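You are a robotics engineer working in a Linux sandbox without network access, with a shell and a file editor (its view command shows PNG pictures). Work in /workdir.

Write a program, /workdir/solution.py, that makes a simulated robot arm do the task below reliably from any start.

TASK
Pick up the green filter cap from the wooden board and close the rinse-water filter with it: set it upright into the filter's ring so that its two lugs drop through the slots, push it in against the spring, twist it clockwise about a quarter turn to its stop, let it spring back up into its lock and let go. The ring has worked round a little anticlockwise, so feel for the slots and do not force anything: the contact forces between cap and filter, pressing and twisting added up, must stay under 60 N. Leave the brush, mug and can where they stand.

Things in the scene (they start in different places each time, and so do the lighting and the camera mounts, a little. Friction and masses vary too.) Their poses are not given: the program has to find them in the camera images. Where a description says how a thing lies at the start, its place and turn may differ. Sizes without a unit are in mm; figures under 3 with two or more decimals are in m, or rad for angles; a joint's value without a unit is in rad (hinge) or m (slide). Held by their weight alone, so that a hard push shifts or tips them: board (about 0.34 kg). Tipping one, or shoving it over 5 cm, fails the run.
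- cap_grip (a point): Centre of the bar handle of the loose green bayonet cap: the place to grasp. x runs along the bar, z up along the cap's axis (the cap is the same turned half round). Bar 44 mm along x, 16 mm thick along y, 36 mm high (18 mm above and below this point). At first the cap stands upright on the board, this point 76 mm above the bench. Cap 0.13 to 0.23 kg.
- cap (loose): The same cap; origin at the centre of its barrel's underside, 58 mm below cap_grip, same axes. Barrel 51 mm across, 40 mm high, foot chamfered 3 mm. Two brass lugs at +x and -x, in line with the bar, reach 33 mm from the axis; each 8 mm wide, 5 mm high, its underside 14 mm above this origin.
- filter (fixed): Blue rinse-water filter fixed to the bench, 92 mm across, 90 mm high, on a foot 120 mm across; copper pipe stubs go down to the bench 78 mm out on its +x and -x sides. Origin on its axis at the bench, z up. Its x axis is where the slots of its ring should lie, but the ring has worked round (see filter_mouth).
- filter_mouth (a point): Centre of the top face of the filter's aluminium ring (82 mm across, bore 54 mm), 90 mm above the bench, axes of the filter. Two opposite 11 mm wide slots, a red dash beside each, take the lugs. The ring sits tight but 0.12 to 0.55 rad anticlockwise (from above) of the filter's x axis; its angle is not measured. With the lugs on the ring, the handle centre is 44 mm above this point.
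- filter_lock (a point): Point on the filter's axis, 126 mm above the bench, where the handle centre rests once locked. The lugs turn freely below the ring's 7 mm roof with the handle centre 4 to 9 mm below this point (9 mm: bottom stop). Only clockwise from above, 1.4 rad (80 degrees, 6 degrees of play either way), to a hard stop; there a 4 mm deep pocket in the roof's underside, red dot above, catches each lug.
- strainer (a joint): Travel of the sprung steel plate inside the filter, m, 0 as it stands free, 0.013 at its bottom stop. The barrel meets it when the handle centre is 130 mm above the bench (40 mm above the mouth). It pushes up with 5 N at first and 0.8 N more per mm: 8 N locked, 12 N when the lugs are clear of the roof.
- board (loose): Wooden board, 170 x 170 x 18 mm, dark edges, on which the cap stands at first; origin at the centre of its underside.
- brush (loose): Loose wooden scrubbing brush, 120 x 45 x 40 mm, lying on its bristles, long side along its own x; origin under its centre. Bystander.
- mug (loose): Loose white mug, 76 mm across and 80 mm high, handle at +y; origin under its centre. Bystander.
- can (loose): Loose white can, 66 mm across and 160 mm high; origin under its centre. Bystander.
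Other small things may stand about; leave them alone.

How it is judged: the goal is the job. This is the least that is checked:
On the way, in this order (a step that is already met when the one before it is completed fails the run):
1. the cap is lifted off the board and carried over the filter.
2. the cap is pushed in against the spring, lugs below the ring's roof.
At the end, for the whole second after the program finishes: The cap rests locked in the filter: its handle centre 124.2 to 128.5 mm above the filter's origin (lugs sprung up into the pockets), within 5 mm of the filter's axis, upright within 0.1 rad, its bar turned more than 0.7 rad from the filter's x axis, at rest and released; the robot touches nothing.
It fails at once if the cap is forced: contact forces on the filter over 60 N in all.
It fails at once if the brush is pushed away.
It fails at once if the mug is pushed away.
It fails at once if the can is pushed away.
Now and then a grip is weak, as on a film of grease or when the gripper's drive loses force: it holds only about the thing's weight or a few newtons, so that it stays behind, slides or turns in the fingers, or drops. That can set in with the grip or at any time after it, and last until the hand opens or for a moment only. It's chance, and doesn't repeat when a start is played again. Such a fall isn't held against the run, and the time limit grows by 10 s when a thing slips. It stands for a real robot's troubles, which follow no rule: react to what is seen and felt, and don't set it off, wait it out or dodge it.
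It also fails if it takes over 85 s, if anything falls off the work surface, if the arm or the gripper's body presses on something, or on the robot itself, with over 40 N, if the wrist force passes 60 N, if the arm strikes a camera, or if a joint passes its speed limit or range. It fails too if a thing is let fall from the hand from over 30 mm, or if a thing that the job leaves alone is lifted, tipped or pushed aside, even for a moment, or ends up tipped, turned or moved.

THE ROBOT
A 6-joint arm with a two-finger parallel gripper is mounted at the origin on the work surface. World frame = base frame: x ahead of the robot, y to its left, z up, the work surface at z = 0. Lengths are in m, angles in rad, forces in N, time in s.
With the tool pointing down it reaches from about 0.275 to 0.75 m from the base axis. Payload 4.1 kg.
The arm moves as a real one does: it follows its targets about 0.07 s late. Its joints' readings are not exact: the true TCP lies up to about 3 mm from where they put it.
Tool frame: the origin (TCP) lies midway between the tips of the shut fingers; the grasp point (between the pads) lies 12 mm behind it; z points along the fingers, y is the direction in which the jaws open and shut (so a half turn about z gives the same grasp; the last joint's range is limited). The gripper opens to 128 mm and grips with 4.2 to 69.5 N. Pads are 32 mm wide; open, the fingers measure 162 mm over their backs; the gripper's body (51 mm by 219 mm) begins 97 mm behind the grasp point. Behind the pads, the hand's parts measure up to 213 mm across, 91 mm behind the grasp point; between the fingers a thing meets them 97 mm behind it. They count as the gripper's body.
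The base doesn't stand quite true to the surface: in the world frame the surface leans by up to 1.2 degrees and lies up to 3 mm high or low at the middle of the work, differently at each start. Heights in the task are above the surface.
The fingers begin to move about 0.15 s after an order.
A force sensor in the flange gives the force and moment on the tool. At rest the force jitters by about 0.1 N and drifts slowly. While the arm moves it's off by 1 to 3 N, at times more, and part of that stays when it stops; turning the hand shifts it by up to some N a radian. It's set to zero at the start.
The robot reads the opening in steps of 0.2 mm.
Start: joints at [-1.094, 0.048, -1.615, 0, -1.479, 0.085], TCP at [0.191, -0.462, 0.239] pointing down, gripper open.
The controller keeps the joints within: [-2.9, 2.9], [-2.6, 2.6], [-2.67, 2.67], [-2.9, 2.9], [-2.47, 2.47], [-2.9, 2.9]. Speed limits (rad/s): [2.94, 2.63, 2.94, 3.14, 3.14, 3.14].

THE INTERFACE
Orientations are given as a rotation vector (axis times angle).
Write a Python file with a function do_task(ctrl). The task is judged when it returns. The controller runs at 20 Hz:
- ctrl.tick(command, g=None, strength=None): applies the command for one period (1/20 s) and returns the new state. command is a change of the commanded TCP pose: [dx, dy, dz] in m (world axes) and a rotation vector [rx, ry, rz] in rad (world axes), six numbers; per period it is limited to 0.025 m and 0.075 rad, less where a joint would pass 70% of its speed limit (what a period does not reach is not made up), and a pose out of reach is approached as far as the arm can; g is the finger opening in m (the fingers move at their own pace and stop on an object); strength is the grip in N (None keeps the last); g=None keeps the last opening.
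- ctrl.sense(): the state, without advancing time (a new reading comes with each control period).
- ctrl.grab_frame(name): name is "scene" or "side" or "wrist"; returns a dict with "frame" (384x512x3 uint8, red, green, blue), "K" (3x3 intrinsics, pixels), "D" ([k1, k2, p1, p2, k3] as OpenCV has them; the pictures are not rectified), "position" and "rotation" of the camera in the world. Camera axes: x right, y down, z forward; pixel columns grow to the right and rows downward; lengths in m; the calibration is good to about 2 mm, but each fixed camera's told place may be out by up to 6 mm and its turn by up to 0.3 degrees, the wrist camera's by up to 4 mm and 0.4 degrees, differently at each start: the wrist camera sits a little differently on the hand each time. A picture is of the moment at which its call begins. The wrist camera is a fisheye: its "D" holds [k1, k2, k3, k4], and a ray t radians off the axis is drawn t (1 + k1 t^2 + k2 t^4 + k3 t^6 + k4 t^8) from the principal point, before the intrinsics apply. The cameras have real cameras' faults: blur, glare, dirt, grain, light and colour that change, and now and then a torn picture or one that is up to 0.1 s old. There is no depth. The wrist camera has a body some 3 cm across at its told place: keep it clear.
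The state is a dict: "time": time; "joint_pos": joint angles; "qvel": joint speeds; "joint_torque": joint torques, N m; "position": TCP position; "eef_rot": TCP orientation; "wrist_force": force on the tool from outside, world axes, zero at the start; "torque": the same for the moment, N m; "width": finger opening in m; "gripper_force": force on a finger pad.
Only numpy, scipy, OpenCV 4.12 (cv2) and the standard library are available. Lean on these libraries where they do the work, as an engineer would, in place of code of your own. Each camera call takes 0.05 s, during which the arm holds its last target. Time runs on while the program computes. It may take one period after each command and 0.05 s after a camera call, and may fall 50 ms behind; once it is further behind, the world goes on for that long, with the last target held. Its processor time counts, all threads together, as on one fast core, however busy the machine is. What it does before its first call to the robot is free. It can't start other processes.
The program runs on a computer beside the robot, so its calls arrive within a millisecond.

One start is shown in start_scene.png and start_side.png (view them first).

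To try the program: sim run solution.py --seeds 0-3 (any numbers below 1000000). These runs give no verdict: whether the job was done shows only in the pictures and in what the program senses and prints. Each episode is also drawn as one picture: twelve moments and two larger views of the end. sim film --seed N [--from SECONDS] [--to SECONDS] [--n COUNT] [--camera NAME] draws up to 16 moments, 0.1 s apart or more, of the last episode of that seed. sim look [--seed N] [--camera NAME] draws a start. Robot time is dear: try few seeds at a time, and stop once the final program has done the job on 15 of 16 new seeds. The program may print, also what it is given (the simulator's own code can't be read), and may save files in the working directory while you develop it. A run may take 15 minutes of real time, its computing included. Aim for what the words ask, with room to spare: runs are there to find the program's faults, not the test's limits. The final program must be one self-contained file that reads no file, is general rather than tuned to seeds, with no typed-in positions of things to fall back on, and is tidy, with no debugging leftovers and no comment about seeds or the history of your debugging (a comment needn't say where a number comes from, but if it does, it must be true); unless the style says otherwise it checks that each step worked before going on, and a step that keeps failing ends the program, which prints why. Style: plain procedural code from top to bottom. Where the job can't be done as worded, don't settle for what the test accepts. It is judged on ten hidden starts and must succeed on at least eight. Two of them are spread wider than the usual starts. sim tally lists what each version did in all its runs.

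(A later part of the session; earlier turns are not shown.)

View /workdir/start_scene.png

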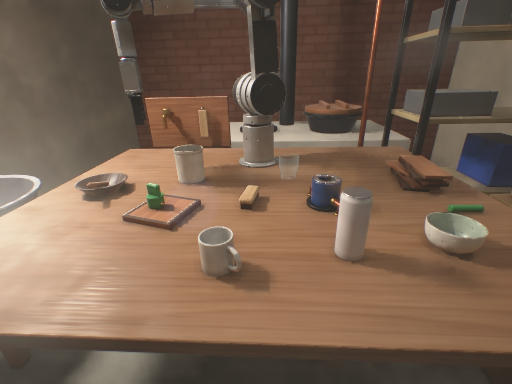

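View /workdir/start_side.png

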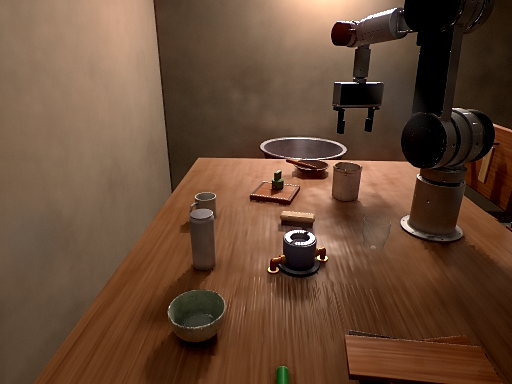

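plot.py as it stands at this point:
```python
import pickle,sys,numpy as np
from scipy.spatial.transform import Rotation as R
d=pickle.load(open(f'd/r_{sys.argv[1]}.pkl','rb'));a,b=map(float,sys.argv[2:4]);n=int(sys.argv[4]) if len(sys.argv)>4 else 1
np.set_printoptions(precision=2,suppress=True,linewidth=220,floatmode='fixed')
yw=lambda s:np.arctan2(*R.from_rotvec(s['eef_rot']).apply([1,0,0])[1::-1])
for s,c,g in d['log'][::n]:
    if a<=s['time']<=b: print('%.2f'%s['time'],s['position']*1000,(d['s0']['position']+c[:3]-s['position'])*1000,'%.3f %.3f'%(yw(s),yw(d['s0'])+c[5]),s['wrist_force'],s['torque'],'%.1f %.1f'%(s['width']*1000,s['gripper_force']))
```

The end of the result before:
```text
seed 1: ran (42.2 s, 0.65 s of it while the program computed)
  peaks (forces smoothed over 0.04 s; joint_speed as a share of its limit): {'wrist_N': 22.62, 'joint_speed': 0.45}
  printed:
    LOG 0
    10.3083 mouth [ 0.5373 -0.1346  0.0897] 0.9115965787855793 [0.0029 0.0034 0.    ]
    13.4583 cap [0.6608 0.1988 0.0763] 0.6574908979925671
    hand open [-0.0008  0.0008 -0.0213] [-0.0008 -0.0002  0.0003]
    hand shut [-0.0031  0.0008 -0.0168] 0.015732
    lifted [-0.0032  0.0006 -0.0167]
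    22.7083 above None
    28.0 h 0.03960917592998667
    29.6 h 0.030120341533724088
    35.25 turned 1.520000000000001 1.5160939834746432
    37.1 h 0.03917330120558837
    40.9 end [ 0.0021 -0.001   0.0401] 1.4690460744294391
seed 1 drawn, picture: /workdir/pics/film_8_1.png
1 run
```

View /workdir/pics/film_8_1.png

```bash
cd /workdir; python3 plot.py 0 15 19 2; python3 plot.py 0 22.5 38.5 2; cat > fr.py <<'E'
import pickle,sys,numpy as np,cv2
d=pickle.load(open(f'd/r_{sys.argv[1]}.pkl','rb'));a,b=map(float,sys.argv[2:4]);im=[];last=-1
for f in d['fr']:
    t=f['s']['time']
    if a<=t<=b and t-last>.4:
        i=f['frame'][...,::-1].copy();cv2.putText(i,'%.2f'%t,(5,375),0,.6,(0,255,255),1);im.append(i);last=t
im=im[:12]
while len(im)%3: im.append(im[0]*0)
cv2.imwrite('m.png',np.vstack([np.hstack(im[k:k+3]) for k in range(0,len(im),3)]))
E
python3 fr.py 0 14 45
```

View /workdir/m.png

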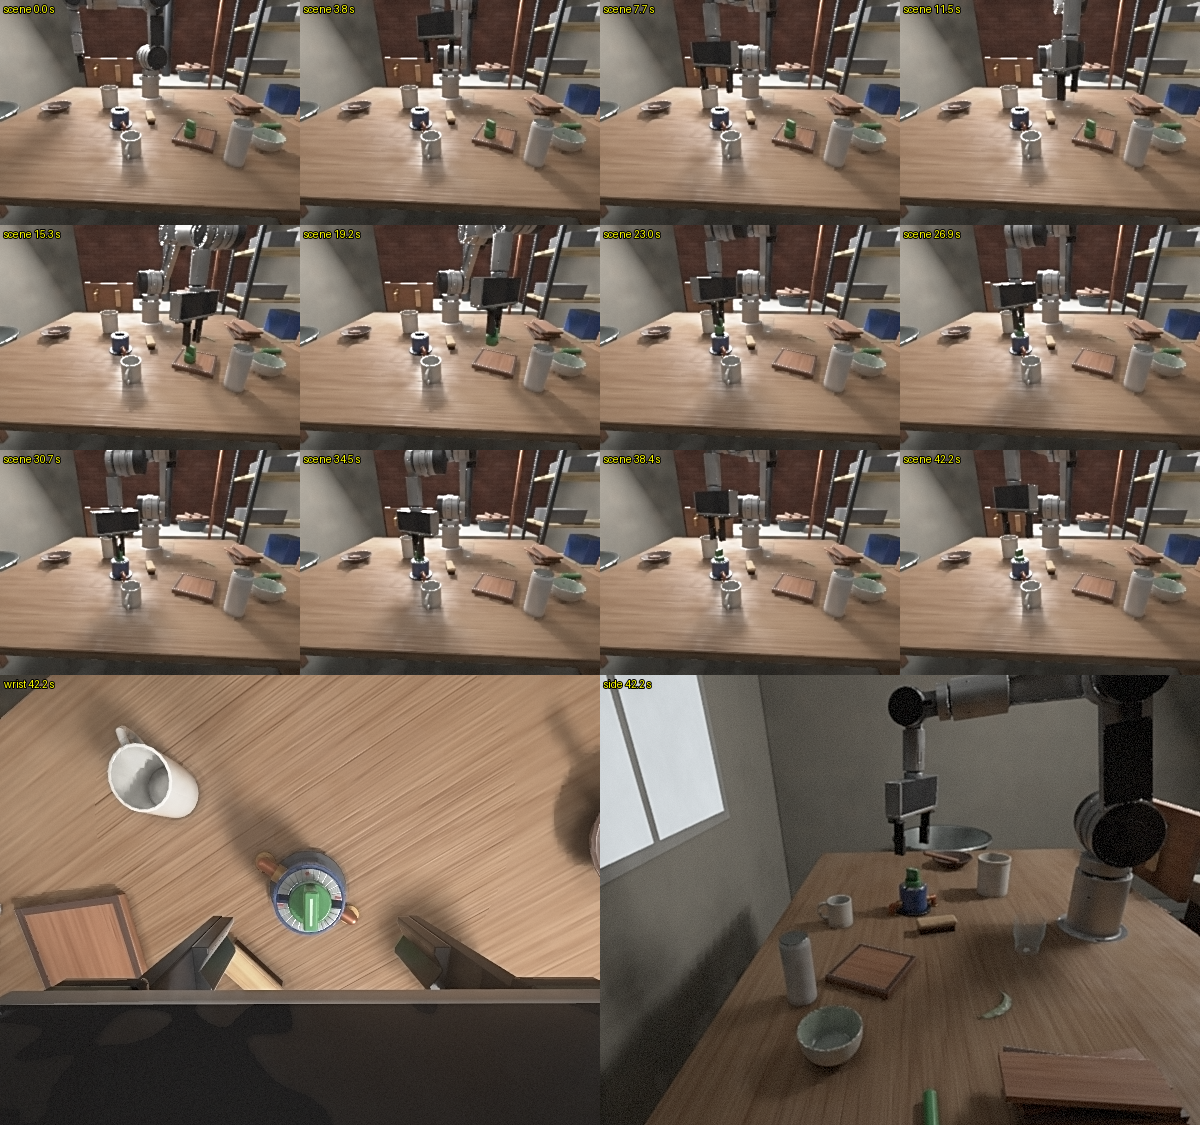

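```text
15.06 [660.55 197.92 144.86] [  0.26   0.89 -12.95] 0.657 0.657 [0.51 9.69 0.43] [0.04 0.01 0.14] 43.9 0.0
15.16 [659.24 197.43 124.79] [ 1.56  1.38 -8.90] 0.657 0.657 [-0.01  9.18 -0.63] [ 0.04 -0.01  0.14] 43.9 0.0
15.26 [658.40 197.11 109.22] [ 2.41  1.70 -3.33] 0.657 0.657 [ 0.34  9.59 -1.60] [ 0.04 -0.00  0.14] 43.9 0.0
15.36 [658.82 197.31 101.54] [1.99 1.49 0.89] 0.657 0.657 [ 0.67  8.58 -0.60] [ 0.05 -0.01  0.13] 43.9 0.0
15.46 [660.09 197.90 101.13] [0.72 0.91 1.13] 0.657 0.657 [0.38 8.66 0.16] [ 0.05 -0.02  0.13] 43.9 0.0
15.56 [661.28 198.39 102.98] [-0.47  0.42 -0.73] 0.658 0.657 [0.14 8.72 0.02] [ 0.05 -0.01  0.14] 43.9 0.0
15.66 [661.84 198.62 104.15] [-1.06  0.20 -1.89] 0.658 0.657 [-0.12  8.93 -0.30] [ 0.04 -0.01  0.14] 43.9 0.0
15.76 [661.92 198.69 104.36] [-1.55  0.24 -2.10] 0.658 0.657 [-0.16  9.03 -0.35] [ 0.04 -0.01  0.14] 43.9 0.0
15.86 [661.34 198.77 103.89] [-1.38  0.29 -1.63] 0.658 0.657 [-0.62  9.02 -0.29] [ 0.04 -0.01  0.14] 43.9 0.0
15.96 [660.32 198.68 103.30] [-0.40  0.39 -1.04] 0.658 0.657 [-0.57  9.04 -0.03] [0.04 0.01 0.16] 43.9 0.0
16.06 [660.11 198.62 103.15] [-0.19  0.45 -0.94] 0.658 0.657 [-0.36  8.74 -0.16] [ 0.04 -0.01  0.14] 43.9 0.0
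16.16 [660.32 198.70 103.15] [-0.40  0.37 -1.97] 0.658 0.657 [-0.47  8.91 -0.05] [0.03 0.01 0.14] 43.9 0.0
16.26 [660.92 198.92 102.46] [-0.99  0.15 -4.32] 0.658 0.657 [-0.36  9.16  0.68] [ 0.03 -0.01  0.14] 43.9 0.0
16.36 [661.09 198.99  98.99] [-1.17  0.08 -5.99] 0.658 0.657 [-0.13  9.01  0.66] [ 0.04 -0.01  0.14] 43.9 0.0
16.46 [660.58 198.78  92.45] [-0.66  0.29 -5.97] 0.658 0.657 [0.26 9.30 0.25] [ 0.04 -0.02  0.15] 43.9 0.0
16.56 [659.90 198.54  84.55] [ 0.02  0.53 -4.88] 0.658 0.657 [ 0.14  9.06 -0.59] [0.04 0.00 0.14] 43.9 0.0
16.66 [659.46 198.38  77.13] [ 0.46  0.68 -3.41] 0.658 0.657 [-0.17  9.06  0.35] [ 0.05 -0.01  0.14] 43.9 0.0
16.76 [659.39 198.36  71.55] [ 0.54  0.71 -1.97] 0.658 0.657 [0.21 9.04 0.06] [ 0.04 -0.01  0.14] 43.9 0.0
16.86 [659.53 198.40  68.39] [ 0.39  0.67 -0.79] 0.658 0.657 [ 0.32  9.43 -0.26] [ 0.04 -0.01  0.15] 43.9 0.0
16.96 [659.86 198.52  67.61] [ 0.06  0.55 -0.35] 0.658 0.657 [0.16 9.03 0.23] [ 0.04 -0.01  0.15] 43.9 0.0
17.06 [659.99 198.56  67.61] [-0.06  0.51 -0.35] 0.658 0.657 [-0.07  8.88  0.50] [ 0.05 -0.00  0.15] 43.9 0.0
17.16 [659.97 198.56  67.60] [-0.05  0.51 -0.35] 0.658 0.657 [0.03 9.03 0.42] [ 0.04 -0.01  0.14] 43.9 0.0
17.41 [660.07 198.61  67.87] [-0.15  0.46 -0.61] 0.658 0.657 [-0.09  9.00  0.00] [0.03 0.00 0.14] 43.9 0.0
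17.51 [660.08 198.61  67.92] [-0.15  0.46 -0.66] 0.658 0.657 [ 0.09  9.04 -0.03] [ 0.05 -0.00  0.13] 39.3 0.0
17.61 [660.10 198.62  67.95] [-0.18  0.45 -0.69] 0.658 0.657 [-0.10  9.10  0.28] [0.05 0.00 0.13] 21.0 0.0
17.71 [660.12 198.61  67.98] [-0.19  0.45 -0.73] 0.658 0.657 [-0.02  8.94  0.32] [0.04 0.02 0.14] 15.7 55.0
17.81 [660.11 198.61  67.99] [-0.19  0.46 -0.73] 0.658 0.657 [0.06 8.99 0.48] [0.04 0.02 0.14] 15.7 55.0
18.06 [660.12 198.63  68.02] [-0.20  0.44  1.41] 0.658 0.657 [ 0.22  9.19 -2.04] [0.04 0.01 0.15] 15.7 55.0
18.16 [659.09 198.25  70.40] [0.84 0.82 6.34] 0.658 0.657 [ 0.13  8.76 -2.66] [0.03 0.01 0.13] 15.7 55.0
18.26 [659.41 198.35  78.22] [0.51 0.72 3.69] 0.658 0.657 [ 0.73  9.00 -1.92] [0.03 0.05 0.12] 15.7 55.0
18.36 [662.08 199.35  85.53] [-2.16 -0.28 -3.27] 0.658 0.657 [ 0.33  9.27 -0.56] [ 0.04 -0.04  0.15] 15.7 55.0
18.46 [662.14 199.37  86.21] [-2.21 -0.30 -3.95] 0.658 0.657 [-0.23  8.82 -1.43] [ 0.04 -0.00  0.15] 15.7 55.0
18.66 [659.94 198.57  82.80] [-0.02  0.50 -0.42] 0.658 0.657 [ 0.52  8.92 -1.98] [0.04 0.02 0.14] 15.7 55.0
18.76 [659.40 198.38  82.60] [0.53 0.69 2.57] 0.658 0.657 [ 0.94  8.81 -2.02] [ 0.06 -0.03  0.14] 15.7 55.0
18.86 [658.11 197.89  85.26] [1.81 1.18 8.56] 0.658 0.657 [ 0.36  8.93 -2.80] [ 0.03 -0.00  0.13] 15.7 55.0
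18.96 [657.80 197.77  95.59] [ 2.13  1.30 13.50] 0.658 0.657 [ 0.45  8.73 -3.76] [0.03 0.00 0.13] 15.7 55.0
22.56 [ 538.53 -135.13  150.80] [-1.81  0.64 -2.09] 0.912 0.912 [-1.01  9.68 -1.43] [0.03 0.01 0.15] 15.7 55.0
22.66 [ 537.88 -135.06  150.48] [-1.67  0.70 -1.76] 0.912 0.912 [-1.03  9.82 -1.45] [0.04 0.01 0.15] 15.7 55.0
23.25 [ 536.43 -134.83  149.70] [-0.26  0.47 -0.98] 0.912 0.912 [-0.65  9.86 -1.41] [0.04 0.00 0.15] 15.7 55.0
23.35 [ 536.41 -134.83  149.62] [-0.24  0.47 -0.90] 0.912 0.912 [-0.77  9.93 -1.41] [ 0.06 -0.00  0.14] 15.7 55.0
23.45 [ 536.36 -134.83  149.47] [-0.19  0.47 -0.76] 0.912 0.912 [-0.62 10.21 -1.46] [ 0.04 -0.01  0.15] 15.7 55.0
23.55 [ 536.34 -134.83  149.38] [-0.17  0.47 -1.06] 0.912 0.912 [-0.66 10.15 -1.32] [0.05 0.03 0.15] 15.7 55.0
23.65 [ 536.80 -134.91  149.19] [-0.63  0.55 -1.67] 0.912 0.912 [-0.91  9.97 -1.42] [ 0.05 -0.02  0.14] 15.7 55.0
23.75 [ 536.89 -134.92  148.44] [-0.72  0.56 -1.71] 0.912 0.912 [-0.71  9.92 -1.56] [ 0.05 -0.00  0.15] 15.7 55.0
23.85 [ 536.57 -134.87  147.29] [-0.40  0.51 -1.38] 0.912 0.912 [-0.38  9.39 -1.43] [0.05 0.02 0.13] 15.7 55.0
23.95 [ 536.36 -134.85  146.28] [-0.19  0.49 -1.18] 0.912 0.912 [-0.55 10.27 -1.82] [0.05 0.01 0.14] 15.7 55.0
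24.05 [ 536.40 -134.85  145.50] [-0.23  0.49 -1.22] 0.912 0.912 [-0.98  9.81 -1.98] [0.04 0.02 0.15] 15.7 55.0
24.15 [ 536.45 -134.85  144.73] [-0.28  0.49 -1.29] 0.912 0.912 [-1.09  9.82 -1.65] [0.06 0.01 0.16] 15.7 55.0
24.25 [ 536.43 -134.85  143.91] [-0.26  0.49 -1.27] 0.912 0.912 [-0.99  9.86 -1.24] [ 0.05 -0.00  0.14] 15.7 55.0
24.35 [ 536.39 -134.84  143.08] [-0.22  0.48 -1.22] 0.912 0.912 [-1.21  9.52 -1.24] [0.04 0.02 0.14] 15.7 55.0
24.45 [ 536.39 -134.84  142.29] [-0.22  0.48 -1.24] 0.912 0.912 [-1.30  9.94 -1.46] [0.03 0.01 0.14] 15.7 55.0
24.55 [ 536.41 -134.85  141.49] [-0.24  0.49 -1.26] 0.912 0.912 [-0.84 10.00 -1.94] [0.05 0.02 0.15] 15.7 55.0
24.65 [ 536.42 -134.84  140.67] [-0.25  0.48 -1.28] 0.912 0.912 [-0.85 10.31 -1.84] [0.04 0.01 0.15] 15.7 55.0
24.75 [ 536.39 -134.85  139.81] [-0.22  0.49 -1.24] 0.912 0.912 [-0.74 10.30 -1.90] [0.05 0.01 0.16] 15.7 55.0
24.85 [ 536.39 -134.84  138.98] [-0.22  0.48 -1.24] 0.912 0.912 [-0.73  9.66 -1.30] [0.05 0.01 0.14] 15.7 55.0
24.95 [ 536.54 -134.87  138.21] [-0.37  0.51 -1.26] 0.912 0.912 [-0.01  9.75 -0.82] [-0.01 -0.18  0.13] 15.7 55.0
25.05 [ 536.70 -134.90  137.53] [-0.53  0.54 -1.35] 0.912 0.912 [ 0.15  9.51 -1.44] [-0.04 -0.28  0.14] 15.7 55.0
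25.15 [ 536.72 -134.90  136.76] [-0.55  0.54 -1.37] 0.912 0.912 [ 0.81  9.60 -1.07] [-0.06 -0.37  0.13] 15.7 55.0
25.25 [ 536.71 -134.91  135.95] [-0.54  0.55 -1.31] 0.912 0.912 [ 1.11  9.77 -0.81] [-0.07 -0.50  0.15] 15.7 55.0
25.35 [ 536.70 -134.91  135.20] [-0.53  0.55 -1.29] 0.912 0.912 [ 1.33  9.46 -1.00] [-0.09 -0.58  0.13] 15.7 55.0
25.45 [ 536.70 -134.89  134.48] [-0.53  0.53 -1.31] 0.912 0.912 [ 1.62  9.34 -0.86] [-0.10 -0.66  0.15] 15.7 55.0
25.55 [ 536.69 -134.89  133.75] [-0.52  0.53 -1.34] 0.912 0.912 [ 1.95  9.22 -1.43] [-0.12 -0.73  0.13] 15.7 55.0
25.65 [ 536.68 -134.89  132.98] [-0.51  0.53 -1.33] 0.912 0.912 [ 2.20  9.35 -1.04] [-0.13 -0.81  0.13] 15.7 55.0
25.75 [ 536.68 -134.90  132.20] [-0.48  0.53 -1.30] 0.912 0.912 [ 2.88  9.40 -0.92] [-0.14 -0.88  0.14] 15.7 55.0
25.85 [ 536.66 -134.89  131.45] [-0.42  0.52 -1.29] 0.912 0.912 [ 3.11  9.59 -0.83] [-0.16 -0.93  0.15] 15.7 55.0
25.95 [ 536.67 -134.89  130.71] [-0.39  0.52 -1.28] 0.912 0.912 [ 2.99  9.61 -0.54] [-0.17 -0.95  0.13] 15.7 55.0
26.05 [ 536.68 -134.90  129.95] [-0.34  0.52 -1.24] 0.912 0.912 [ 3.37  8.82 -0.74] [-0.18 -0.96  0.11] 15.7 55.0
26.15 [ 536.68 -134.89  129.20] [-0.26  0.47 -1.22] 0.912 0.912 [ 2.51  8.85 -1.17] [-0.19 -0.93  0.13] 15.7 55.0
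26.25 [ 536.70 -134.90  128.45] [-0.25  0.47 -1.24] 0.912 0.912 [ 2.80  9.00 -1.25] [-0.18 -0.90  0.14] 15.7 55.0
26.35 [ 536.70 -134.90  127.64] [-0.20  0.46 -1.19] 0.912 0.912 [ 2.85  8.79 -1.06] [-0.20 -0.89  0.14] 15.7 55.0
26.45 [ 536.70 -134.92  126.88] [-0.15  0.46 -1.19] 0.912 0.912 [ 2.23  8.70 -1.09] [-0.18 -0.85  0.12] 15.7 55.0
26.55 [ 536.71 -134.90  126.11] [-0.15  0.45 -1.21] 0.912 0.912 [ 2.16  8.42 -1.23] [-0.19 -0.81  0.13] 15.7 55.0
26.65 [ 536.71 -134.91  125.30] [-0.14  0.45 -1.18] 0.912 0.912 [ 2.12  8.60 -0.65] [-0.18 -0.79  0.13] 15.7 55.0
26.75 [ 536.72 -134.92  124.54] [-0.14  0.46 -1.14] 0.912 0.912 [ 1.88  8.58 -0.96] [-0.17 -0.78  0.15] 15.7 55.0
26.85 [ 536.74 -134.97  123.93] [-0.17  0.50 -1.26] 0.911 0.912 [1.60 8.92 4.12] [-0.04 -0.62  0.13] 15.7 55.0
26.95 [ 536.77 -134.98  123.60] [-0.19  0.51 -1.23] 0.911 0.912 [0.89 9.30 4.10] [ 0.04 -0.37  0.13] 15.7 55.0
27.05 [ 536.78 -135.00  123.28] [-0.20  0.53 -1.22] 0.911 0.912 [0.55 9.41 4.61] [ 0.04 -0.31  0.14] 15.7 55.0
27.15 [ 536.78 -134.99  122.91] [-0.20  0.52 -1.14] 0.911 0.912 [0.60 8.83 4.56] [ 0.03 -0.28  0.14] 15.7 55.0
27.25 [ 536.78 -134.98  122.54] [-0.20  0.52 -1.07] 0.911 0.912 [0.47 9.06 4.89] [ 0.04 -0.24  0.14] 15.7 55.0
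27.35 [ 536.77 -135.01  122.18] [-0.20  0.54 -1.02] 0.911 0.912 [0.36 9.03 5.31] [ 0.04 -0.25  0.13] 15.7 55.0
27.45 [ 536.78 -134.99  121.87] [-0.21  0.53 -1.00] 0.911 0.912 [0.47 9.30 4.87] [ 0.02 -0.20  0.12] 15.7 55.0
27.55 [ 536.79 -134.99  121.58] [-0.22  0.52 -1.02] 0.911 0.912 [0.25 9.00 5.45] [ 0.03 -0.19  0.14] 15.7 55.0
27.65 [ 536.77 -135.00  121.29] [-0.20  0.53 -1.03] 0.911 0.912 [0.11 9.07 5.48] [ 0.03 -0.17  0.13] 15.7 55.0
27.75 [ 536.78 -134.99  121.03] [-0.20  0.52 -1.06] 0.911 0.912 [0.03 9.27 6.15] [ 0.03 -0.16  0.13] 15.7 55.0
27.85 [ 536.78 -134.99  120.73] [-0.21  0.52 -1.07] 0.911 0.912 [-0.02  9.44  6.37] [ 0.03 -0.14  0.15] 15.7 55.0
27.95 [ 536.79 -135.00  120.46] [-0.21  0.53 -1.10] 0.911 0.912 [-0.08  9.32  6.30] [ 0.02 -0.11  0.15] 15.7 55.0
28.05 [ 536.78 -134.99  120.16] [-0.20  0.52 -1.53] 0.911 0.912 [0.07 9.37 6.85] [ 0.04 -0.03  0.14] 15.7 55.0
28.15 [ 536.79 -135.00  119.40] [-0.22  0.53 -1.92] 0.911 0.912 [-0.23  9.69  7.49] [0.06 0.09 0.15] 15.7 55.0
28.25 [ 536.78 -135.00  118.19] [-0.20  0.54 -1.81] 0.911 0.912 [-0.03  8.96  8.13] [0.02 0.04 0.15] 15.7 55.0
28.35 [ 536.78 -135.01  117.11] [-0.21  0.54 -1.74] 0.911 0.912 [0.15 8.84 9.25] [0.00 0.07 0.15] 15.7 55.0
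28.45 [ 536.80 -135.02  116.21] [-0.22  0.55 -1.76] 0.911 0.912 [-0.44  8.55  9.98] [0.02 0.15 0.13] 15.7 55.0
28.55 [ 536.80 -135.00  115.38] [-0.23  0.53 -1.76] 0.911 0.912 [-0.88  8.41 10.44] [0.01 0.23 0.15] 15.7 55.0
28.65 [ 536.80 -135.00  114.63] [-0.22  0.53 -1.79] 0.911 0.912 [-1.24  8.52 11.10] [0.01 0.27 0.15] 15.7 55.0
28.75 [ 536.80 -135.03  113.93] [-0.23  0.56 -1.85] 0.911 0.912 [-1.12  8.74 11.47] [0.02 0.32 0.15] 15.7 55.0
28.85 [ 536.80 -135.02  113.24] [-0.22  0.55 -1.84] 0.911 0.912 [-1.28  8.79 11.81] [0.02 0.36 0.15] 15.7 55.0
28.95 [ 536.80 -135.01  112.60] [-0.23  0.54 -1.86] 0.911 0.912 [-1.34  9.13 12.24] [-0.00  0.41  0.15] 15.7 55.0
29.05 [ 536.82 -135.01  112.02] [-0.24  0.55 -1.88] 0.911 0.912 [-1.07  9.29 12.68] [0.03 0.43 0.16] 15.7 55.0
29.15 [ 536.82 -135.03  111.48] [-0.24  0.56 -1.92] 0.911 0.912 [-1.17  9.53 13.09] [0.02 0.48 0.15] 15.7 55.0
29.25 [ 536.81 -135.03  110.94] [-0.23  0.56 -1.90] 0.911 0.912 [-1.67  9.36 13.65] [0.01 0.51 0.15] 15.7 55.0
29.35 [ 536.84 -135.06  110.83] [-0.26  0.59 -2.03] 0.911 0.912 [-3.03  9.75 22.31] [0.23 0.86 0.15] 15.7 55.0
29.45 [ 536.83 -135.05  110.83] [-0.26  0.59 -2.03] 0.911 0.912 [-3.03  9.97 22.55] [0.23 0.89 0.13] 15.7 55.0
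29.55 [ 536.83 -135.05  110.83] [-0.26  0.58 -2.03] 0.911 0.912 [-3.13 10.04 22.67] [0.23 0.90 0.14] 15.7 55.0
29.65 [ 536.84 -135.05  110.83] [-0.27  0.59 -1.92] 0.911 0.912 [-3.17  9.98 22.49] [0.23 0.89 0.13] 15.7 55.0
29.75 [ 536.83 -135.05  110.83] [-0.26  0.59 -0.52] 0.911 0.912 [-2.98  9.92 21.67] [0.23 0.91 0.16] 15.7 55.0
29.85 [ 536.76 -135.03  111.18] [-0.19  0.56  0.52] 0.911 0.912 [ 0.24  9.48 11.73] [0.06 0.01 0.15] 15.7 55.0
29.95 [ 536.79 -135.02  112.00] [-0.22  0.55 -0.19] 0.911 0.912 [-0.43  9.75 11.23] [0.11 0.18 0.14] 15.7 55.0
30.05 [ 536.80 -135.03  112.20] [-0.22  0.56 -0.40] 0.911 0.912 [-0.90  9.50 11.36] [0.12 0.20 0.15] 15.7 55.0
30.15 [ 536.79 -135.02  112.18] [-0.21  0.55 -0.38] 0.911 0.912 [-0.89  9.60 11.45] [0.11 0.19 0.15] 15.7 55.0
30.25 [ 536.79 -135.03  112.18] [-0.21  0.56 -0.38] 0.910 0.887 [-1.16  9.50 11.84] [0.07 0.22 0.21] 15.7 55.0
30.35 [ 536.81 -135.03  112.20] [-0.24  0.56 -0.40] 0.870 0.837 [ 0.09  9.19 11.93] [0.08 0.09 0.17] 15.7 55.0
30.45 [ 536.83 -135.04  112.21] [-0.26  0.57 -0.41] 0.821 0.787 [ 1.30  8.98 11.68] [-0.09 -0.06  0.19] 15.7 55.0
30.55 [ 536.84 -135.05  112.21] [-0.26  0.58 -0.41] 0.771 0.737 [ 1.20  7.65 11.65] [-0.29 -0.22  0.19] 15.7 55.0
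30.65 [ 536.86 -135.06  112.24] [-0.26  0.58 -0.44] 0.721 0.687 [ 1.57  7.65 12.19] [-0.34 -0.28  0.18] 15.7 55.0
30.75 [ 536.86 -135.06  112.26] [-0.26  0.57 -0.46] 0.671 0.637 [ 1.21  7.67 11.51] [-0.30 -0.24  0.18] 15.7 55.0
30.85 [ 536.86 -135.05  112.28] [-0.24  0.54 -0.48] 0.620 0.587 [ 1.34  7.52 11.88] [-0.16 -0.15  0.19] 15.7 55.0
30.95 [ 536.85 -135.03  112.28] [-0.22  0.52 -0.48] 0.570 0.537 [ 1.24  8.17 12.07] [0.05 0.04 0.19] 15.7 55.0
31.05 [ 536.84 -135.03  112.28] [-0.22  0.52 -0.48] 0.520 0.487 [ 0.61  8.70 11.78] [0.10 0.10 0.18] 15.7 55.0
31.15 [ 536.84 -135.04  112.30] [-0.22  0.53 -0.50] 0.470 0.437 [ 0.69  8.86 11.38] [0.08 0.08 0.17] 15.7 55.0
31.25 [ 536.87 -135.04  112.34] [-0.24  0.53 -0.53] 0.420 0.387 [ 1.64  8.10 11.88] [0.00 0.00 0.18] 15.7 55.0
31.35 [ 536.90 -135.05  112.40] [-0.26  0.52 -0.59] 0.370 0.337 [ 2.20  7.03 11.82] [-0.14 -0.14  0.17] 15.7 55.0
31.45 [ 536.90 -135.11  112.40] [-0.19  0.53 -0.59] 0.320 0.287 [ 1.81  6.86 11.92] [-0.12 -0.12  0.16] 15.7 55.0
31.55 [ 536.88 -135.13  112.39] [-0.13  0.50 -0.59] 0.270 0.237 [ 2.05  6.93 11.76] [-0.12 -0.10  0.17] 15.7 55.0
31.65 [ 536.89 -135.14  112.41] [-0.10  0.47 -0.61] 0.220 0.187 [ 1.86  7.32 11.88] [-0.08 -0.02  0.17] 15.7 55.0
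31.75 [ 536.87 -135.14  112.39] [-0.05  0.45 -0.58] 0.170 0.137 [ 1.89  6.82 11.59] [-0.06 -0.01  0.15] 15.7 55.0
31.85 [ 536.87 -135.17  112.40] [-0.01  0.44 -0.59] 0.120 0.087 [ 1.75  6.94 12.16] [-0.10 -0.04  0.17] 15.7 55.0
31.95 [ 536.89 -135.22  112.42] [ 0.03  0.43 -0.62] 0.070 0.037 [ 2.41  7.16 11.36] [-0.11 -0.06  0.16] 15.7 55.0
32.05 [ 536.88 -135.26  112.42] [ 0.12  0.40 -0.62] 0.020 -0.013 [ 2.69  6.26 11.60] [-0.15 -0.10  0.16] 15.7 55.0
32.15 [ 536.94 -135.30  112.48] [ 0.17  0.33 -0.68] -0.030 -0.063 [ 2.25  5.78 11.23] [-0.15 -0.02  0.13] 15.7 55.0
32.25 [ 537.13 -135.38  112.64] [ 0.07  0.28 -0.84] -0.080 -0.113 [ 2.24  5.19 11.49] [-0.18 -0.01  0.13] 15.7 55.0
32.35 [ 537.31 -135.43  112.74] [-0.00  0.18 -0.93] -0.129 -0.163 [ 1.95  5.82 11.69] [-0.18 -0.05  0.14] 15.7 55.0
32.45 [ 537.47 -135.53  112.76] [-0.06  0.15 -0.95] -0.179 -0.213 [ 2.56  6.03 11.99] [-0.07 -0.10  0.13] 15.7 55.0
32.55 [ 537.64 -135.60  112.75] [-0.13  0.11 -0.95] -0.229 -0.263 [ 2.52  5.12 11.57] [-0.08 -0.10  0.12] 15.7 55.0
32.65 [ 537.81 -135.64  112.77] [-0.17 -0.01 -0.97] -0.279 -0.313 [ 3.20  7.07 11.52] [ 0.53 -0.12  0.15] 15.7 55.0
32.75 [ 537.96 -135.63  112.74] [-0.24 -0.06 -0.93] -0.327 -0.344 [ 2.12  8.34 12.80] [ 0.92 -0.07  0.13] 15.7 55.0
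32.85 [ 537.97 -135.64  112.67] [-0.25 -0.06 -0.87] -0.347 -0.356 [ 2.11  8.94 12.36] [0.99 0.06 0.16] 15.7 55.0
32.95 [ 537.97 -135.64  112.67] [-0.24 -0.06 -0.87] -0.359 -0.368 [ 1.73  8.79 12.61] [0.93 0.11 0.16] 15.7 55.0
33.05 [ 537.95 -135.63  112.65] [-0.22 -0.07 -0.85] -0.371 -0.380 [ 1.41  8.31 12.58] [0.89 0.20 0.15] 15.7 55.0
33.15 [ 537.95 -135.66  112.67] [-0.22 -0.04 -0.86] -0.383 -0.392 [ 1.07  8.19 12.11] [0.87 0.21 0.15] 15.7 55.0
33.25 [ 537.92 -135.63  112.65] [-0.19 -0.06 -0.85] -0.395 -0.404 [ 1.20  7.97 12.70] [0.85 0.23 0.16] 15.7 55.0
33.35 [ 537.89 -135.65  112.66] [-0.16 -0.05 -0.85] -0.407 -0.416 [ 1.02  7.91 12.14] [0.85 0.26 0.15] 15.7 55.0
33.45 [ 537.87 -135.62  112.64] [-0.14 -0.08 -0.84] -0.419 -0.428 [ 1.28  7.91 12.10] [0.84 0.31 0.15] 15.7 55.0
33.55 [ 537.84 -135.63  112.64] [-0.12 -0.06 -0.84] -0.431 -0.440 [ 0.66  8.36 12.10] [0.87 0.31 0.16] 15.7 55.0
33.65 [ 537.83 -135.62  112.64] [-0.10 -0.08 -0.84] -0.443 -0.452 [ 0.78  8.13 12.19] [0.93 0.30 0.15] 15.7 55.0
33.75 [ 537.84 -135.62  112.65] [-0.11 -0.08 -0.85] -0.455 -0.464 [ 0.99  8.36 11.81] [0.99 0.30 0.17] 15.7 55.0
33.85 [ 537.82 -135.61  112.65] [-0.09 -0.09 -0.85] -0.467 -0.476 [ 1.30  8.59 11.97] [1.06 0.30 0.16] 15.7 55.0
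33.95 [ 537.82 -135.60  112.65] [-0.10 -0.09 -0.85] -0.479 -0.488 [ 0.99  8.36 12.00] [1.10 0.30 0.14] 15.7 55.0
34.05 [ 537.83 -135.61  112.66] [-0.10 -0.09 -0.85] -0.491 -0.500 [ 1.36  8.30 11.97] [1.14 0.29 0.15] 15.7 55.0
34.15 [ 537.81 -135.62  112.64] [-0.08 -0.08 -0.84] -0.504 -0.512 [ 1.40  8.81 11.91] [1.16 0.28 0.16] 15.7 55.0
34.25 [ 537.84 -135.62  112.65] [-0.11 -0.08 -0.84] -0.516 -0.524 [ 1.29  8.48 12.49] [1.16 0.25 0.14] 15.7 55.0
34.35 [ 537.83 -135.60  112.65] [-0.10 -0.10 -0.85] -0.528 -0.536 [ 1.54  7.90 12.32] [1.15 0.22 0.13] 15.7 55.0
34.45 [ 537.82 -135.61  112.64] [-0.09 -0.09 -0.83] -0.540 -0.548 [ 1.30  8.26 12.43] [1.11 0.19 0.13] 15.7 55.0
34.55 [ 537.85 -135.60  112.65] [-0.12 -0.10 -0.84] -0.552 -0.560 [ 1.70  8.44 12.46] [1.14 0.11 0.17] 15.7 55.0
34.65 [ 537.91 -135.54  112.65] [-0.16 -0.16 -0.85] -0.563 -0.572 [ 4.29  9.77 12.19] [ 1.57 -0.53  0.37] 15.7 55.0
34.75 [ 538.09 -135.33  112.69] [-0.16 -0.35 -0.89] -0.575 -0.584 [ 4.44 10.86 10.80] [ 1.96 -0.62  0.42] 15.7 55.0
34.85 [ 538.31 -135.09  112.67] [-0.20 -0.54 -0.87] -0.587 -0.596 [ 3.50 12.84 12.45] [ 2.44 -0.33  0.47] 15.7 55.0
34.95 [ 538.42 -134.98  112.66] [-0.19 -0.55 -0.86] -0.598 -0.608 [ 1.93 11.27 13.96] [2.10 0.06 1.09] 15.7 55.1
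35.05 [ 538.45 -134.94  112.64] [-0.22 -0.59 -0.84] -0.604 -0.608 [ 1.30 10.22 14.28] [1.80 0.16 1.39] 15.9 55.2
35.15 [ 538.45 -134.93  112.63] [-0.22 -0.60 -0.83] -0.604 -0.608 [ 1.56 10.40 14.35] [1.78 0.14 1.41] 15.9 55.3
35.25 [ 538.45 -134.94  112.64] [-0.23 -0.60 -0.84] -0.604 -0.608 [ 1.26 10.43 14.49] [1.79 0.16 1.42] 15.9 55.3
35.35 [ 538.44 -134.94  112.64] [-0.21 -0.59 -0.83] -0.603 -0.598 [ 1.35 10.37 14.26] [1.77 0.15 1.34] 15.7 55.2
35.45 [ 538.40 -134.95  112.62] [-0.17 -0.58 -0.82] -0.587 -0.569 [ 0.38  9.39 13.83] [1.49 0.30 0.22] 15.7 55.0
35.55 [ 538.17 -135.19  112.64] [ 0.06 -0.35 -0.84] -0.565 -0.558 [-0.45  6.41 11.31] [0.72 0.63 0.06] 15.7 55.0
35.65 [ 538.04 -135.31  112.63] [ 0.19 -0.22 -0.23] -0.560 -0.558 [ 0.33  5.60 10.83] [0.57 0.42 0.06] 15.7 55.0
35.75 [ 538.03 -135.31  112.78] [ 0.19 -0.23  0.23] -0.559 -0.558 [ 1.29  5.58 10.78] [0.49 0.19 0.07] 15.7 55.0
35.85 [ 538.03 -135.29  113.11] [ 0.20 -0.25  0.49] -0.559 -0.558 [ 1.50  5.86 10.41] [0.47 0.15 0.08] 15.7 55.0
35.95 [ 538.04 -135.31  113.56] [ 0.19 -0.23  0.64] -0.559 -0.558 [ 1.42  5.31 10.42] [0.44 0.11 0.08] 15.7 55.0
36.05 [ 538.04 -135.30  114.11] [ 0.19 -0.23  0.69] -0.559 -0.558 [1.61 5.26 9.93] [0.41 0.07 0.07] 15.7 55.0
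36.15 [ 538.03 -135.33  114.69] [ 0.19 -0.21  0.71] -0.559 -0.558 [1.59 5.17 8.98] [0.39 0.04 0.07] 15.7 55.0
36.25 [ 538.05 -135.30  115.29] [ 0.18 -0.24  0.72] -0.559 -0.558 [1.54 5.20 8.67] [0.37 0.03 0.08] 15.7 55.0
36.35 [ 538.04 -135.31  115.83] [ 0.18 -0.22  0.77] -0.559 -0.558 [1.87 4.98 8.38] [ 0.35 -0.01  0.08] 15.7 55.0
36.45 [ 538.05 -135.32  116.41] [ 0.18 -0.21  0.79] -0.559 -0.558 [1.89 4.72 8.14] [ 0.32 -0.04  0.08] 15.7 55.0
36.55 [ 538.06 -135.32  116.97] [ 0.17 -0.22  0.83] -0.559 -0.558 [2.21 4.74 7.01] [ 0.32 -0.08  0.08] 15.7 55.0
36.65 [ 538.04 -135.31  117.52] [ 0.19 -0.23  0.88] -0.559 -0.558 [2.51 4.55 6.67] [ 0.28 -0.10  0.08] 15.7 55.0
36.75 [ 538.06 -135.30  118.09] [ 0.17 -0.23  0.92] -0.559 -0.558 [2.64 4.22 6.59] [ 0.26 -0.12  0.09] 15.7 55.0
36.85 [ 538.04 -135.33  118.64] [ 0.19 -0.20  0.97] -0.559 -0.558 [2.85 4.52 5.91] [ 0.34 -0.17  0.10] 15.7 55.0
36.95 [ 538.02 -135.34  119.18] [ 0.21 -0.20  1.02] -0.559 -0.558 [2.93 3.93 5.70] [ 0.30 -0.19  0.10] 15.7 55.0
37.05 [ 538.04 -135.31  119.76] [ 0.19 -0.22  1.05] -0.559 -0.558 [2.90 3.94 4.75] [ 0.30 -0.22  0.09] 15.7 55.0
37.15 [ 537.94 -135.30  119.95] [ 0.29 -0.23  1.15] -0.559 -0.558 [ 4.81  4.36 -5.41] [ 0.19 -0.85  0.08] 15.7 55.0
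37.25 [ 537.91 -135.31  119.99] [ 0.31 -0.23  1.11] -0.559 -0.558 [ 5.84  4.77 -9.79] [ 0.27 -1.16  0.08] 15.7 55.0
37.35 [ 537.29 -135.92  120.77] [0.94 0.39 0.33] -0.558 -0.558 [ 2.31  2.91 -0.10] [-0.00  0.00  0.06] 28.9 0.0
37.45 [ 537.96 -136.10  121.70] [ 0.27  0.57 -0.59] -0.558 -0.558 [2.60 2.99 0.03] [ 0.01 -0.01  0.07] 41.9 0.0
37.55 [ 538.17 -136.13  122.03] [ 0.05  0.60 -0.93] -0.558 -0.558 [ 2.34  3.13 -0.07] [ 0.02 -0.01  0.06] 43.8 0.0
37.65 [ 538.18 -136.14  122.04] [ 0.05  0.61 -0.93] -0.558 -0.558 [ 2.44  2.98 -0.17] [ 0.01 -0.01  0.06] 43.9 0.0
37.75 [ 538.18 -136.14  122.04] [ 0.05  0.60 -0.75] -0.558 -0.558 [ 2.33  2.95 -0.27] [ 0.02 -0.01  0.06] 43.9 0.0
37.85 [ 537.77 -136.08  122.43] [0.46 0.54 2.66] -0.558 -0.558 [ 2.16  3.11 -0.81] [ 0.01 -0.02  0.08] 43.9 0.0
37.95 [ 536.50 -135.85  126.81] [1.73 0.32 8.75] -0.558 -0.558 [ 1.43  3.60 -1.10] [ 0.01 -0.01  0.08] 43.9 0.0
38.05 [ 536.53 -135.86  139.20] [ 1.70  0.33 12.06] -0.558 -0.558 [ 1.86  3.47 -1.29] [ 0.02 -0.00  0.06] 43.9 0.0
38.15 [ 538.18 -136.13  157.88] [ 0.05  0.60 10.24] -0.558 -0.558 [1.86 3.99 0.07] [ 0.02 -0.02  0.05] 43.9 0.0
38.25 [ 539.85 -136.44  176.55] [-1.62  0.91  5.05] -0.558 -0.558 [3.50 3.02 0.28] [ 0.01 -0.01  0.08] 43.9 0.0
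38.35 [ 540.89 -136.62  189.41] [-2.66  1.09 -0.73] -0.558 -0.558 [2.96 2.42 1.83] [ 0.02 -0.02  0.05] 43.9 0.0
38.45 [ 540.48 -136.55  193.35] [-2.26  1.01 -3.35] -0.558 -0.558 [2.29 2.85 0.53] [ 0.00 -0.01  0.06] 43.9 0.0
```

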